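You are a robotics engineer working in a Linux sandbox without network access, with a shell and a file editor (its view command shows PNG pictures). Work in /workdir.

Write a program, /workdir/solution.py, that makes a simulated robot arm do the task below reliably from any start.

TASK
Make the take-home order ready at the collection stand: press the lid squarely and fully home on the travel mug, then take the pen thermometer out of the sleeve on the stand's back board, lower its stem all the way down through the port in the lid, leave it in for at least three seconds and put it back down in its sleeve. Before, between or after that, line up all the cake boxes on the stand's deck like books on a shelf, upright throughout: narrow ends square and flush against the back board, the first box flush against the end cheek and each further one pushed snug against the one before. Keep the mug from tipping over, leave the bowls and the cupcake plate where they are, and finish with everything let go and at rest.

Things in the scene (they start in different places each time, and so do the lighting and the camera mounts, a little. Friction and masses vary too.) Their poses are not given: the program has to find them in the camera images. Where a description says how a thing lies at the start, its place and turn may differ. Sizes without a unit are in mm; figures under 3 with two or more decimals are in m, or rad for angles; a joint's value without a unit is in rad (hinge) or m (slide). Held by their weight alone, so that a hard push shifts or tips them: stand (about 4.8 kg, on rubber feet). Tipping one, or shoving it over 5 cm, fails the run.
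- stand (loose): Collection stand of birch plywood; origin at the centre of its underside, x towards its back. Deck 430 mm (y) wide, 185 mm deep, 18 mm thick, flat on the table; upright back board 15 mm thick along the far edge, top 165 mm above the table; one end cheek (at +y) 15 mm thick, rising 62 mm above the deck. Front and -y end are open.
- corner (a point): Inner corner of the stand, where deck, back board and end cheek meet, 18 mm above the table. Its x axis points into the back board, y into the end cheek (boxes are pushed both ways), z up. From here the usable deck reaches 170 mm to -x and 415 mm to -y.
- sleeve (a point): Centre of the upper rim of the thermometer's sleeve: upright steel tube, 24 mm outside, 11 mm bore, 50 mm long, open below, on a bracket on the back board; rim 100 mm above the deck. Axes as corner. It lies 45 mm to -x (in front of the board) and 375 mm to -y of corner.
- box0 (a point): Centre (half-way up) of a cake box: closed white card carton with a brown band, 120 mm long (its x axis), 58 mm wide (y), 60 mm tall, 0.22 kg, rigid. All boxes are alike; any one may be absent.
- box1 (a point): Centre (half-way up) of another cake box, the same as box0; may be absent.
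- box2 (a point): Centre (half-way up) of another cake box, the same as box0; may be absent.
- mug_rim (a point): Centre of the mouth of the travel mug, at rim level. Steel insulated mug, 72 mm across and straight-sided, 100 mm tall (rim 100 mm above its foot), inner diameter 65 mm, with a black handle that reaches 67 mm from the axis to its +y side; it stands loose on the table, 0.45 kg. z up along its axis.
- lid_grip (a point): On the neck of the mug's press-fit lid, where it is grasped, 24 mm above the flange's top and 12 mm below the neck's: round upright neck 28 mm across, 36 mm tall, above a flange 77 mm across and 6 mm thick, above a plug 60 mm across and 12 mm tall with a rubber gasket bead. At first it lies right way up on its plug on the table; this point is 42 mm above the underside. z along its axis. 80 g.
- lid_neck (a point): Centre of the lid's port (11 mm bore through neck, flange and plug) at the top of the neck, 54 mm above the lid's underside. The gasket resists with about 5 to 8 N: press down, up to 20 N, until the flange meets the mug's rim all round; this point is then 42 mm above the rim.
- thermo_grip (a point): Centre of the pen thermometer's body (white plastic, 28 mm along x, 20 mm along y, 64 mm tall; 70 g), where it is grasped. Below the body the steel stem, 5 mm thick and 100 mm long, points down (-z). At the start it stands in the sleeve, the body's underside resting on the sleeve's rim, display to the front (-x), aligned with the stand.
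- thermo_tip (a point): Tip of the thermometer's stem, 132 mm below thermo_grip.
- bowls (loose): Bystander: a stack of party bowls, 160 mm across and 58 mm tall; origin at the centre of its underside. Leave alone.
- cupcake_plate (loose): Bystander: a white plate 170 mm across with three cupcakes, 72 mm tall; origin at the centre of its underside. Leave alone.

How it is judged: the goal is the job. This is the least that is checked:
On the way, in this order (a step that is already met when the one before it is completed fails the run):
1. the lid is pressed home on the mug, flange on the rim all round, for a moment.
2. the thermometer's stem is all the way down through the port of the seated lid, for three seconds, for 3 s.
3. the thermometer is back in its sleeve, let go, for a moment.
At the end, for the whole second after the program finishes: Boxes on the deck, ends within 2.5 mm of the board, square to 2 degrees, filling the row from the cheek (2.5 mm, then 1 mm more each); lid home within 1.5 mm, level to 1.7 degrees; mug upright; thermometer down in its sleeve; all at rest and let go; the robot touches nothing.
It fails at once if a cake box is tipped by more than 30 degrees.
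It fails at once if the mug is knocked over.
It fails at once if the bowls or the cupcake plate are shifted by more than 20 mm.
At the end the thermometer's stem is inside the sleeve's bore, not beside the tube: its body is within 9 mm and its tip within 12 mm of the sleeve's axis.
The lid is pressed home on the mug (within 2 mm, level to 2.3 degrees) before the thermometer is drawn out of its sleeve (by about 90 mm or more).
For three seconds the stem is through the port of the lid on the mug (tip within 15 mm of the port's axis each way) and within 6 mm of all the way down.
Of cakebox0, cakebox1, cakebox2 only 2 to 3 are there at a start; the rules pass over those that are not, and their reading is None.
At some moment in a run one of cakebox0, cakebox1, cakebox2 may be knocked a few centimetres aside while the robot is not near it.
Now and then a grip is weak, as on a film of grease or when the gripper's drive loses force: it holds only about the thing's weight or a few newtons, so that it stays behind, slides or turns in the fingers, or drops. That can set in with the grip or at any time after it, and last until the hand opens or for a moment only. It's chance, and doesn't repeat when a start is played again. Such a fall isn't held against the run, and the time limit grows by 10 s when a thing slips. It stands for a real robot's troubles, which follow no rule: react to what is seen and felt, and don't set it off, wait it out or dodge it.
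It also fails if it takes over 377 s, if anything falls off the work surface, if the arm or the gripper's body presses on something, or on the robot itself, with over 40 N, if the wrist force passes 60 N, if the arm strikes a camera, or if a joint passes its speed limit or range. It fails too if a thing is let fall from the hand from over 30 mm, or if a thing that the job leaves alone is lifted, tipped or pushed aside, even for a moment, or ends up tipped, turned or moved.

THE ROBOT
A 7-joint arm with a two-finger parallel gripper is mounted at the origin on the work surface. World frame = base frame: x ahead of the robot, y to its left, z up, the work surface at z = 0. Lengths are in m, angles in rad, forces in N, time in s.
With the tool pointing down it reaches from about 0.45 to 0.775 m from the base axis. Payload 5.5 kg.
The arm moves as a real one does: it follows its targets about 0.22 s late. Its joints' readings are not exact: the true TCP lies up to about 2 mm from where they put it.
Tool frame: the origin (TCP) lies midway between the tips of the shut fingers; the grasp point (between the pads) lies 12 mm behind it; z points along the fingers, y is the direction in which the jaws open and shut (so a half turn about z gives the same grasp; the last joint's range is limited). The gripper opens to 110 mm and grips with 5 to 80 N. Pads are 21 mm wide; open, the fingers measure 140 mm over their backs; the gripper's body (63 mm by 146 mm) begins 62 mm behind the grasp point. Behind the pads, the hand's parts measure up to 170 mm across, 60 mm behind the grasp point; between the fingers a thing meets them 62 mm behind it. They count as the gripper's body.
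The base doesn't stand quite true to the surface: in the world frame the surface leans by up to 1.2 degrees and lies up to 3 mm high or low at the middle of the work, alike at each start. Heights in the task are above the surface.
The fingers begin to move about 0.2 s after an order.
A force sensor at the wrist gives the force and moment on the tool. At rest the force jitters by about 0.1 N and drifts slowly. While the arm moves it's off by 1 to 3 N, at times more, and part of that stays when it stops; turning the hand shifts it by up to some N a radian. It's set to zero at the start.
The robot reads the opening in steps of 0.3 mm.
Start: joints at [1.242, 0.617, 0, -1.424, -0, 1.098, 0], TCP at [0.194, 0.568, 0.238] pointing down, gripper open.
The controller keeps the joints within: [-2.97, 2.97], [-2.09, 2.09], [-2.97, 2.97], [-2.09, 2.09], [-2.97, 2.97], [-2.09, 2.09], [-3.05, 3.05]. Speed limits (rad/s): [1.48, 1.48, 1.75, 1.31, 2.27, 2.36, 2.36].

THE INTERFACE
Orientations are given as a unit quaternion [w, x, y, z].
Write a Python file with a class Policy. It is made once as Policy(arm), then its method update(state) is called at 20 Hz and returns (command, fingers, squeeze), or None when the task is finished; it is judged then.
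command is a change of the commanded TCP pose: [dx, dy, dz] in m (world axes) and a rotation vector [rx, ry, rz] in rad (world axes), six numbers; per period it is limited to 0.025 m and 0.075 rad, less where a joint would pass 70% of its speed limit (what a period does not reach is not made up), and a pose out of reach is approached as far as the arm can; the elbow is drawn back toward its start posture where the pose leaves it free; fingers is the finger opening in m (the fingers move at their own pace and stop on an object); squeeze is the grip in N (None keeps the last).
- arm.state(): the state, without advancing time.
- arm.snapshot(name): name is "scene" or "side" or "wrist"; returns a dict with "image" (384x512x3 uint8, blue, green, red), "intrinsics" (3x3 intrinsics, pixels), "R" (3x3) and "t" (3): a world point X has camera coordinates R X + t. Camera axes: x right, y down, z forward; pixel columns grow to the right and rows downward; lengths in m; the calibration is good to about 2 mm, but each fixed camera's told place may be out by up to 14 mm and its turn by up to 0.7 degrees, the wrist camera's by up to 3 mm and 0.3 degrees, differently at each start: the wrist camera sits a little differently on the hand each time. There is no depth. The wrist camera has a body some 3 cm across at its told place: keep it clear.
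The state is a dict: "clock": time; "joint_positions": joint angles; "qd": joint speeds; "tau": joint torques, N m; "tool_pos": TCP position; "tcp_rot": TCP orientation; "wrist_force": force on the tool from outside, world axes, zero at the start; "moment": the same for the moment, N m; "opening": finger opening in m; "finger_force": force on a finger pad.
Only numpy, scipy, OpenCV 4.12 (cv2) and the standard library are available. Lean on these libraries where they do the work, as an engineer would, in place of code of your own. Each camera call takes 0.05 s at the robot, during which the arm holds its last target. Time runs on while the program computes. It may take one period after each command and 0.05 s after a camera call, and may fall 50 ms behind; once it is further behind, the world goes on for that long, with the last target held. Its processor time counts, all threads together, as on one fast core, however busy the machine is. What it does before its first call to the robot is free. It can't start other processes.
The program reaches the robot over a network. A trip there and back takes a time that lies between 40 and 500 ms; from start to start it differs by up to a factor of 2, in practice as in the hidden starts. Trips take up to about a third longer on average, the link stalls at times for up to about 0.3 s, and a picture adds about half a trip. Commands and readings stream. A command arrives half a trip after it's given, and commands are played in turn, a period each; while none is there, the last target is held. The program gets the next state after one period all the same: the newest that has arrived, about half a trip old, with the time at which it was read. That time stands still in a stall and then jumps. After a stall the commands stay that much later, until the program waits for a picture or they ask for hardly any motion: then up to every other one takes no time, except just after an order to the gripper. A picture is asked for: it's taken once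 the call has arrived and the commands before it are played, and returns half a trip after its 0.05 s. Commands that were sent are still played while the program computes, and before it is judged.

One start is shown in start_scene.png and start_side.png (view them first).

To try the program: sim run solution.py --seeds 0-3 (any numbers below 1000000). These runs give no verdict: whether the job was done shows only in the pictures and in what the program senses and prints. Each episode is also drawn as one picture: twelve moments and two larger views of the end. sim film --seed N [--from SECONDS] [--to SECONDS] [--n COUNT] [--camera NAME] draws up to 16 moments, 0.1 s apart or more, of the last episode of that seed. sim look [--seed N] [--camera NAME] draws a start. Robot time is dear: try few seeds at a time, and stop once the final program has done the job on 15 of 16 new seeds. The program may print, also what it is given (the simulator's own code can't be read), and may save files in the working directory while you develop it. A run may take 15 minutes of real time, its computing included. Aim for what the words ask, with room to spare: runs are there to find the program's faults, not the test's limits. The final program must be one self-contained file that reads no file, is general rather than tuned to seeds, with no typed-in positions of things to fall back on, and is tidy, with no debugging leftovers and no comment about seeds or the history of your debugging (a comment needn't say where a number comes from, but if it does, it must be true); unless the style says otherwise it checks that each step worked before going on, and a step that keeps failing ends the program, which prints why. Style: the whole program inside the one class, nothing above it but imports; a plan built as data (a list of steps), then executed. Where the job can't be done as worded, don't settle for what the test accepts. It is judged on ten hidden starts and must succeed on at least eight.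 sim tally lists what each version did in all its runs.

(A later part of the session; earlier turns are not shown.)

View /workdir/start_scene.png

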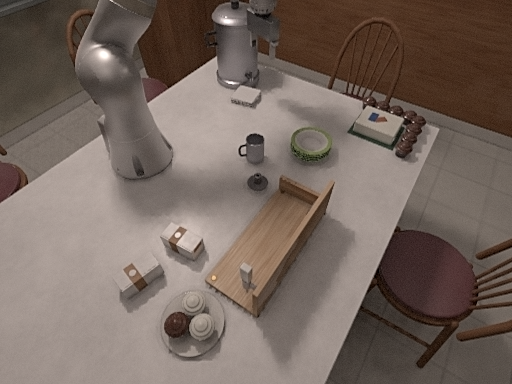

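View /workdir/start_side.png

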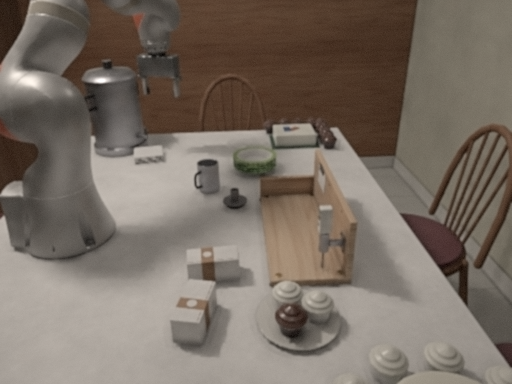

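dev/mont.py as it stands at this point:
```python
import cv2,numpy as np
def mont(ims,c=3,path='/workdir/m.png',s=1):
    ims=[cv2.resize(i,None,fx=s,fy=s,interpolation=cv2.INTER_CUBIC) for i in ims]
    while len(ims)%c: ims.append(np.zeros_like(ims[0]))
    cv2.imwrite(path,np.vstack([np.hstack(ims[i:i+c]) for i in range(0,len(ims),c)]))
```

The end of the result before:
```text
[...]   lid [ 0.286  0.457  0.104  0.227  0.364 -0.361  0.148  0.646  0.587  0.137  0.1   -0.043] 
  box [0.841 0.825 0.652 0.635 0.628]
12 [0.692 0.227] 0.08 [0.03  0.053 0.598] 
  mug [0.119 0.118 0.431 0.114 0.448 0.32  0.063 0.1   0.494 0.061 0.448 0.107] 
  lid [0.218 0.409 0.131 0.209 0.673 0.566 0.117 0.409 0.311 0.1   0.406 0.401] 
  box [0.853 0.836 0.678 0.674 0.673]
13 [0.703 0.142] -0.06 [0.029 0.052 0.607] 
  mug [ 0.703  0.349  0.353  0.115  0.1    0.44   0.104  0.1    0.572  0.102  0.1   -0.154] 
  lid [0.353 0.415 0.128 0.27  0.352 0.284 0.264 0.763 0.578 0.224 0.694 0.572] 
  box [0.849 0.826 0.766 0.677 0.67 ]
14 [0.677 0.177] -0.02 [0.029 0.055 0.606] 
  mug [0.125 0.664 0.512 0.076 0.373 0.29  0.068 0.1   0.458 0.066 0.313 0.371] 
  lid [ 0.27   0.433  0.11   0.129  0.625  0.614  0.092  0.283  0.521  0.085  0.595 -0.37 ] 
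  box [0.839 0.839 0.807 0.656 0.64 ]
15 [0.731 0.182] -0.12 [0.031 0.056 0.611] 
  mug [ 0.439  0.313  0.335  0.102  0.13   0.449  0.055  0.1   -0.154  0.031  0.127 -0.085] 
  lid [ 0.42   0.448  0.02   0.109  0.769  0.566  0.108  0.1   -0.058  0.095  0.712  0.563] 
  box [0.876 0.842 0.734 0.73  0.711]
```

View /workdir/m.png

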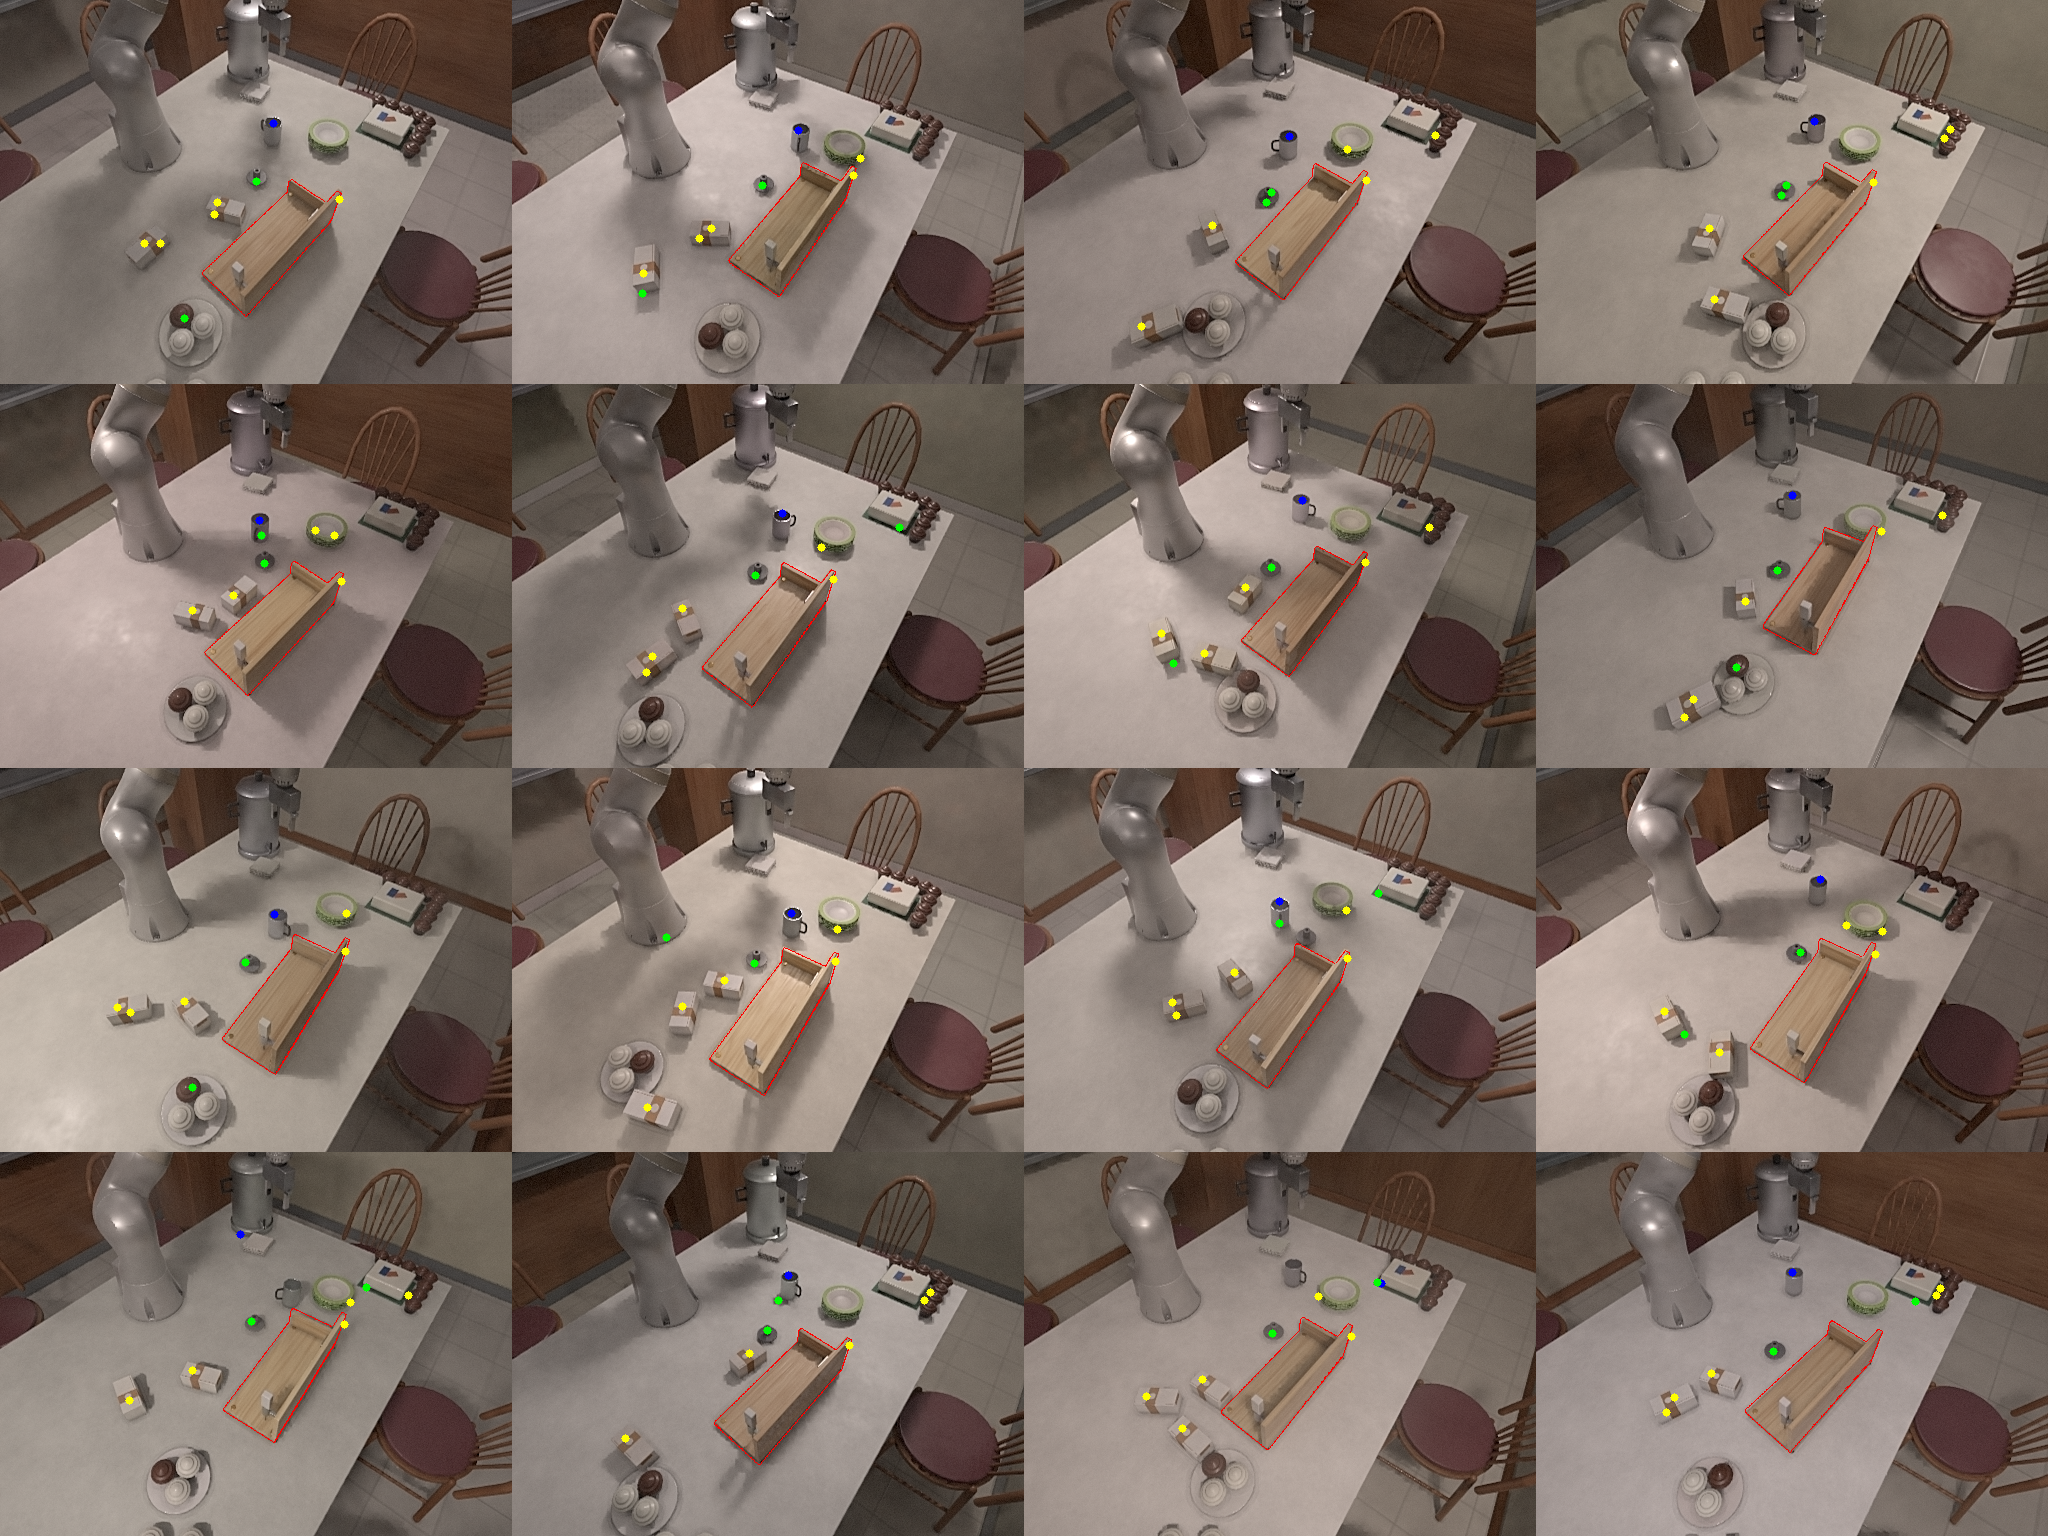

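```bash
cd /workdir/dev; cat > mot.py <<'E'
    # ------------------------------------------------------------------ motion

    def tool_in_base(self):
        matrix = np.eye(4)
        matrix[:3, :3] = Rotation.from_quat(self.state["tcp_rot"], scalar_first=True).as_matrix()
        matrix[:3, 3] = self.state["tool_pos"]
        return matrix

    def here(self):
        """The commanded tool pose."""
        return np.linalg.inv(self.table) @ self.goal

    def down(self, x=0.0, y=0.0, z=0.0, yaw=0.0, lean=0.0):
        """Tool pointing down, its camera towards yaw; lean tips the hand away from the camera."""
        return self.pose(x, y, z, yaw, -lean) @ np.diag([-1.0, 1, -1, 1])

    @staticmethod
    def difference(start, end):
        turn = Rotation.from_matrix(end[:3, :3] @ start[:3, :3].T)
        return np.r_[end[:3, 3] - start[:3, 3], turn.as_rotvec()]

    def joints(self, tool):
        """Base, shoulder, elbow, wrist and last joint angle, with the elbow kept upright."""
        wrist = tool[:3, 3] - 0.283 * tool[:3, 2] - (0, 0, 0.36)
        base, span = np.arctan2(wrist[1], wrist[0]), np.linalg.norm(wrist)
        elbow = np.arccos(np.clip((span ** 2 - 0.42 ** 2 - 0.4 ** 2) / (2 * 0.42 * 0.4), -1, 1))
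        shoulder = np.arccos(wrist[2] / span) - np.arcsin(0.4 * np.sin(elbow) / span)
        forearm = self.pose(yaw=base, pitch=shoulder + elbow)
        roll, bend, last = Rotation.from_matrix(forearm[:3, :3].T @ tool[:3, :3]).as_euler("ZYZ")
        return np.array([base, shoulder, elbow, roll, bend, last])

    def reachable(self, tool):
        _, _, elbow, _, bend, last = self.joints(tool)
        return 0.35 < elbow < 2.07 and 0.15 < bend < 2.0 and abs(last) < 2.6

    def path(self, start, end, shares):
        """Poses between two: the tool swings round the base, its last joint never passes its stop."""
        polar = np.array([[np.hypot(*p[:2, 3]), np.arctan2(p[1, 3], p[0, 3]), p[2, 3], 0.0]
                          for p in (start, end)])
        polar[:, 3] = polar[:, 1] + self.wrap([self.heading(start), self.heading(end)] - polar[:, 1])
        first, last = ((self.pose(yaw=-yaw) @ p)[:3, :3] for p, yaw in zip((start, end), polar[:, 3]))
        tilt = Rotation.from_matrix(last @ first.T).as_rotvec()
        poses = []
        for share in shares:
            radius, bearing, z, yaw = polar[0] + share * (polar[1] - polar[0])
            pose = self.pose(radius * np.cos(bearing), radius * np.sin(bearing), z, yaw)
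            pose[:3, :3] = pose[:3, :3] @ Rotation.from_rotvec(share * tilt).as_matrix() @ first
            poses.append(pose)
        return poses

    def tick(self, goal=None):
        """One period: send the step to a new goal (base frame), and notice a lost load."""
        goal = self.goal if goal is None else goal
        step, self.goal = self.difference(self.goal, goal), goal
        yield step
        if self.load and self.state["opening"] < self.load - 0.005:
            self.load = None
            raise RuntimeError("it slipped out of the fingers")

    def wait(self, seconds):
        until = self.state["clock"] + seconds
        while self.state["clock"] < until:
            yield from self.tick()

    def glide(self, target, speed=0.35):
        """Send a smooth move that keeps every joint well below its speed limit."""
        start, end = self.goal, self.table @ target
        angles = np.unwrap([self.joints(p) for p in self.path(start, end, np.linspace(0, 1, 7))], axis=0)
        sweep = 6 * np.max(np.abs(np.diff(angles, axis=0)) / (0.8, 0.8, 0.72, 1.0, 1.2, 1.25))
        step = self.difference(start, end)
        length, turn = np.linalg.norm(step[:3]), np.linalg.norm(step[3:])
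        seconds = max(1.5 * max(length / speed, turn / 1.3, sweep), 2.6 * np.sqrt(length), 0.2)
        share = np.linspace(0, 1, int(seconds * 20) + 2)[1:]
        for share in share ** 2 * (3 - 2 * share):
            yield from self.tick(self.path(start, end, [share])[0])

    def arrive(self):
        """Wait for the arm to reach its goal. If it rests elsewhere, that becomes the goal."""
        began = rest_time = self.state["clock"]
        rest = self.tool_in_base()
        scale = np.array([0.0003] * 3 + [0.002] * 3)
        while True:
            tool, now = self.tool_in_base(), self.state["clock"]
            if np.linalg.norm(self.difference(tool, self.goal) / scale) < 1:
                return True
            if np.linalg.norm(self.difference(tool, rest) / scale) > 0.5:
                rest, rest_time = tool, now
            if now > max(began + 1.5, rest_time + 0.5):
                self.goal = tool
                return False
            yield from self.tick()

    def move(self, target, speed=0.35):
        for _ in range(3):
            yield from self.glide(target, speed)
            if (yield from self.arrive()):
                return
        raise RuntimeError("the arm does not get where it is sent")

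    def look(self, target=None):
        if target is not None:
            yield from self.move(target)
        yield from self.wait(0.1)
        return self.view("wrist")

E
cat > sv.py <<'E'
    def __init__(self, arm):
        self.arm=arm; self.state=arm.state(); self.table=np.eye(4); self.mount=None; self.load=None
        self.trim={n:np.zeros(7) for n in('scene','side','wrist')}; self.goal=self.tool_in_base(); self.g=self.run()
        self.sh=[]; self.log=[]; snap=arm.snapshot
        def rec(n):
            a=snap(n); self.sh.append(dict(a,name=n,st=self.state)); return a
        self.arm=SimpleNamespace(snapshot=rec)
    def update(self,st):
        self.state=st; c=next(self.g,None)
        if c is not None: return c,.11,20
        import pickle,hashlib
        h=hashlib.md5(self.sh[1]['t'].tobytes()).hexdigest()[:5]
        i=[l.split()[0] for l in open('/workdir/dev/stills.txt') if h in l][0]
        pickle.dump(self.sh,open(f'/workdir/dev/data/v{i}.pkl','wb'))
    def run(self):
        self.view('wrist'); S=self.spot_stand(self.view('scene')); self.view('side')
        P=[self.down(.47*np.cos(b),.47*np.sin(b),.31,b) for b in (.68,.2,-.3,-.75)]
        P+=[S@self.down(*a) for a in((-.09,-.33,.27,-1.3),(-.13,-.2,.31,0,.2),(-.09,-.07,.25,1.4))]
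        for p in P:
            yield from self.glide(p); ok=yield from self.arrive()
            yield from self.look()
            print(round(self.state['clock'],1),ok,self.joints(self.goal).round(2),self.state['joint_positions'].round(2))
E
cat head.py vis.py mot.py sv.py > survey.py; cd ..; sim run dev/survey.py --seeds 1,8,10,12,14 2>&1 | cut -c1-150; cd dev;  python3 -c "
import pickle;from mont import *
mont([a['image'] for i in (1,8,10,12,14) for a in pickle.load(open(f'data/v{i}.pkl','rb'))[3:]],7,s=.57)"
```

View /workdir/m.png

```text
seed 1: ran (19.35 s)
  peaks (forces smoothed over 0.04 s; joint_speed as a share of its limit): {'wrist_N': 1.73, 'joint_speed': 0.44}
  printed:
    3.0 True [ 0.68  0.26  1.75 -0.    1.12  0.  ] [ 0.81  0.27 -0.15 -1.75  0.04  1.13 -0.04]
    5.3 True [ 0.2   0.26  1.75 -0.    1.12 -0.  ] [ 0.39  0.27 -0.23 -1.75  0.07  1.13 -0.06]
    7.6 True [-0.3   0.26  1.75 -0.    1.12  0.  ] [-0.07  0.27 -0.27 -1.75  0.08  1.13 -0.07]
    9.8 True [-0.75  0.26  1.75  0.    1.12  0.  ] [-0.51  0.27 -0.28 -1.75  0.08  1.13 -0.07]
    12.4 True [-0.19  0.64  1.31 -0.    1.2   1.1 ] [-0.12  0.64 -0.11 -1.31  0.07  1.2   1.06]
    14.9 True [ 0.02  0.36  1.63 -0.    0.95  0.02] [-0.1   0.37  0.15 -1.63 -0.08  0.95  0.07]
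    17.7 True [ 0.23  0.66  1.32 -0.    1.16 -1.18] [ 0.07  0.67  0.25 -1.32 -0.17  1.17 -1.07]
seed 8: ran (19.62 s)
  peaks (forces smoothed over 0.04 s; joint_speed as a share of its limit): {'wrist_N': 3.6, 'joint_speed': 0.43}
  printed:
    2.8 True [ 0.68  0.26  1.75 -0.    1.12  0.  ] [ 0.82  0.27 -0.17 -1.75  0.05  1.13 -0.04]
    5.2 True [ 0.2   0.26  1.75 -0.    1.12  0.  ] [ 0.4   0.27 -0.24 -1.75  0.07  1.13 -0.06]
    7.5 True [-0.3   0.26  1.75 -0.    1.12  0.  ] [-0.07  0.27 -0.28 -1.75  0.08  1.13 -0.07]
    9.7 True [-0.75  0.26  1.75  0.    1.12 -0.  ] [-0.51  0.27 -0.28 -1.75  0.08  1.13 -0.07]
    12.5 True [-0.21  0.72  1.16 -0.    1.26  1.  ] [-0.16  0.72 -0.1  -1.16  0.07  1.26  0.96]
    15.3 True [-0.04  0.41  1.56  0.03  0.97 -0.13] [-0.16  0.42  0.17 -1.56 -0.06  0.97 -0.07]
    17.9 True [ 0.19  0.68  1.29  0.    1.17 -1.3 ] [ 0.03  0.69  0.26 -1.29 -0.18  1.19 -1.18]
seed 10: ran (19.55 s)
  peaks (forces smoothed over 0.04 s; joint_speed as a share of its limit): {'wrist_N': 1.9, 'joint_speed': 0.43}
  printed:
    3.0 True [ 0.68  0.26  1.75 -0.    1.12 -0.  ] [ 0.81  0.27 -0.16 -1.75  0.05  1.13 -0.04]
    5.4 True [ 0.2   0.26  1.75  0.    1.12 -0.  ] [ 0.4   0.27 -0.24 -1.75  0.07  1.13 -0.06]
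    7.9 True [-0.3   0.26  1.75 -0.    1.12  0.  ] [-0.07  0.27 -0.27 -1.75  0.08  1.13 -0.07]
    10.1 True [-0.75  0.26  1.75  0.    1.12 -0.  ] [-0.51  0.27 -0.28 -1.75  0.08  1.13 -0.07]
    12.5 True [-0.33  0.7   1.2  -0.    1.24  0.98] [-0.25  0.7  -0.13 -1.2   0.09  1.25  0.93]
    15.2 True [-0.15  0.39  1.6   0.03  0.96 -0.15] [-0.26  0.39  0.15 -1.6  -0.04  0.96 -0.1 ]
    17.9 True [ 0.09  0.65  1.34 -0.    1.15 -1.31] [-0.07  0.66  0.25 -1.34 -0.17  1.16 -1.2 ]
seed 12: ran (19.63 s)
  peaks (forces smoothed over 0.04 s; joint_speed as a share of its limit): {'wrist_N': 1.75, 'joint_speed': 0.41}
  printed:
    3.0 True [ 0.68  0.26  1.75 -0.    1.12 -0.  ] [ 0.81  0.27 -0.16 -1.75  0.05  1.13 -0.04]
    5.4 True [ 0.2   0.26  1.75 -0.    1.12  0.  ] [ 0.4   0.27 -0.23 -1.75  0.07  1.13 -0.06]
    7.7 True [-0.3   0.26  1.75 -0.    1.12  0.  ] [-0.07  0.27 -0.27 -1.75  0.08  1.13 -0.07]
    10.0 True [-0.75  0.26  1.75  0.    1.12 -0.  ] [-0.51  0.27 -0.29 -1.75  0.08  1.13 -0.07]
    12.7 True [-0.17  0.68  1.24 -0.    1.23  1.05] [-0.11  0.68 -0.1  -1.23  0.07  1.23  1.01]
    15.2 True [ 0.03  0.39  1.6   0.01  0.96 -0.07] [-0.1   0.39  0.16 -1.6  -0.07  0.96 -0.01]
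    18.0 True [ 0.24  0.67  1.31  0.    1.17 -1.24] [ 0.09  0.68  0.26 -1.31 -0.17  1.18 -1.13]
seed 14: ran (20.25 s)
  peaks (forces smoothed over 0.04 s; joint_speed as a share of its limit): {'wrist_N': 1.58, 'joint_speed': 0.45}
  printed:
    3.2 True [ 0.68  0.26  1.75 -0.    1.12  0.  ] [ 0.81  0.27 -0.16 -1.75  0.04  1.13 -0.04]
    5.6 True [ 0.2   0.26  1.75  0.    1.12 -0.  ] [ 0.39  0.27 -0.23 -1.75  0.07  1.13 -0.06]
    8.0 True [-0.3   0.26  1.75 -0.    1.12  0.  ] [-0.07  0.27 -0.27 -1.75  0.08  1.13 -0.07]
    10.4 True [-0.75  0.26  1.75  0.    1.12 -0.  ] [-0.52  0.27 -0.28 -1.75  0.08  1.13 -0.07]
    13.0 True [-0.25  0.58  1.4  -0.    1.16  1.07] [-0.18  0.58 -0.12 -1.4   0.07  1.17  1.02]
    15.7 True [-0.04  0.3   1.72  0.    0.92 -0.01] [-0.16  0.31  0.15 -1.72 -0.06  0.92  0.03]
    18.5 True [ 0.18  0.6   1.43  0.    1.12 -1.19] [ 0.02  0.61  0.25 -1.43 -0.16  1.13 -1.08]
seed 1 drawn, picture: /workdir/pics/film_23_1.png
seed 8 drawn, picture: /workdir/pics/film_23_8.png
seed 10 drawn, picture: /workdir/pics/film_23_10.png
seed 12 drawn, picture: /workdir/pics/film_23_12.png
seed 14 drawn, picture: /workdir/pics/film_23_14.png
5 run
```

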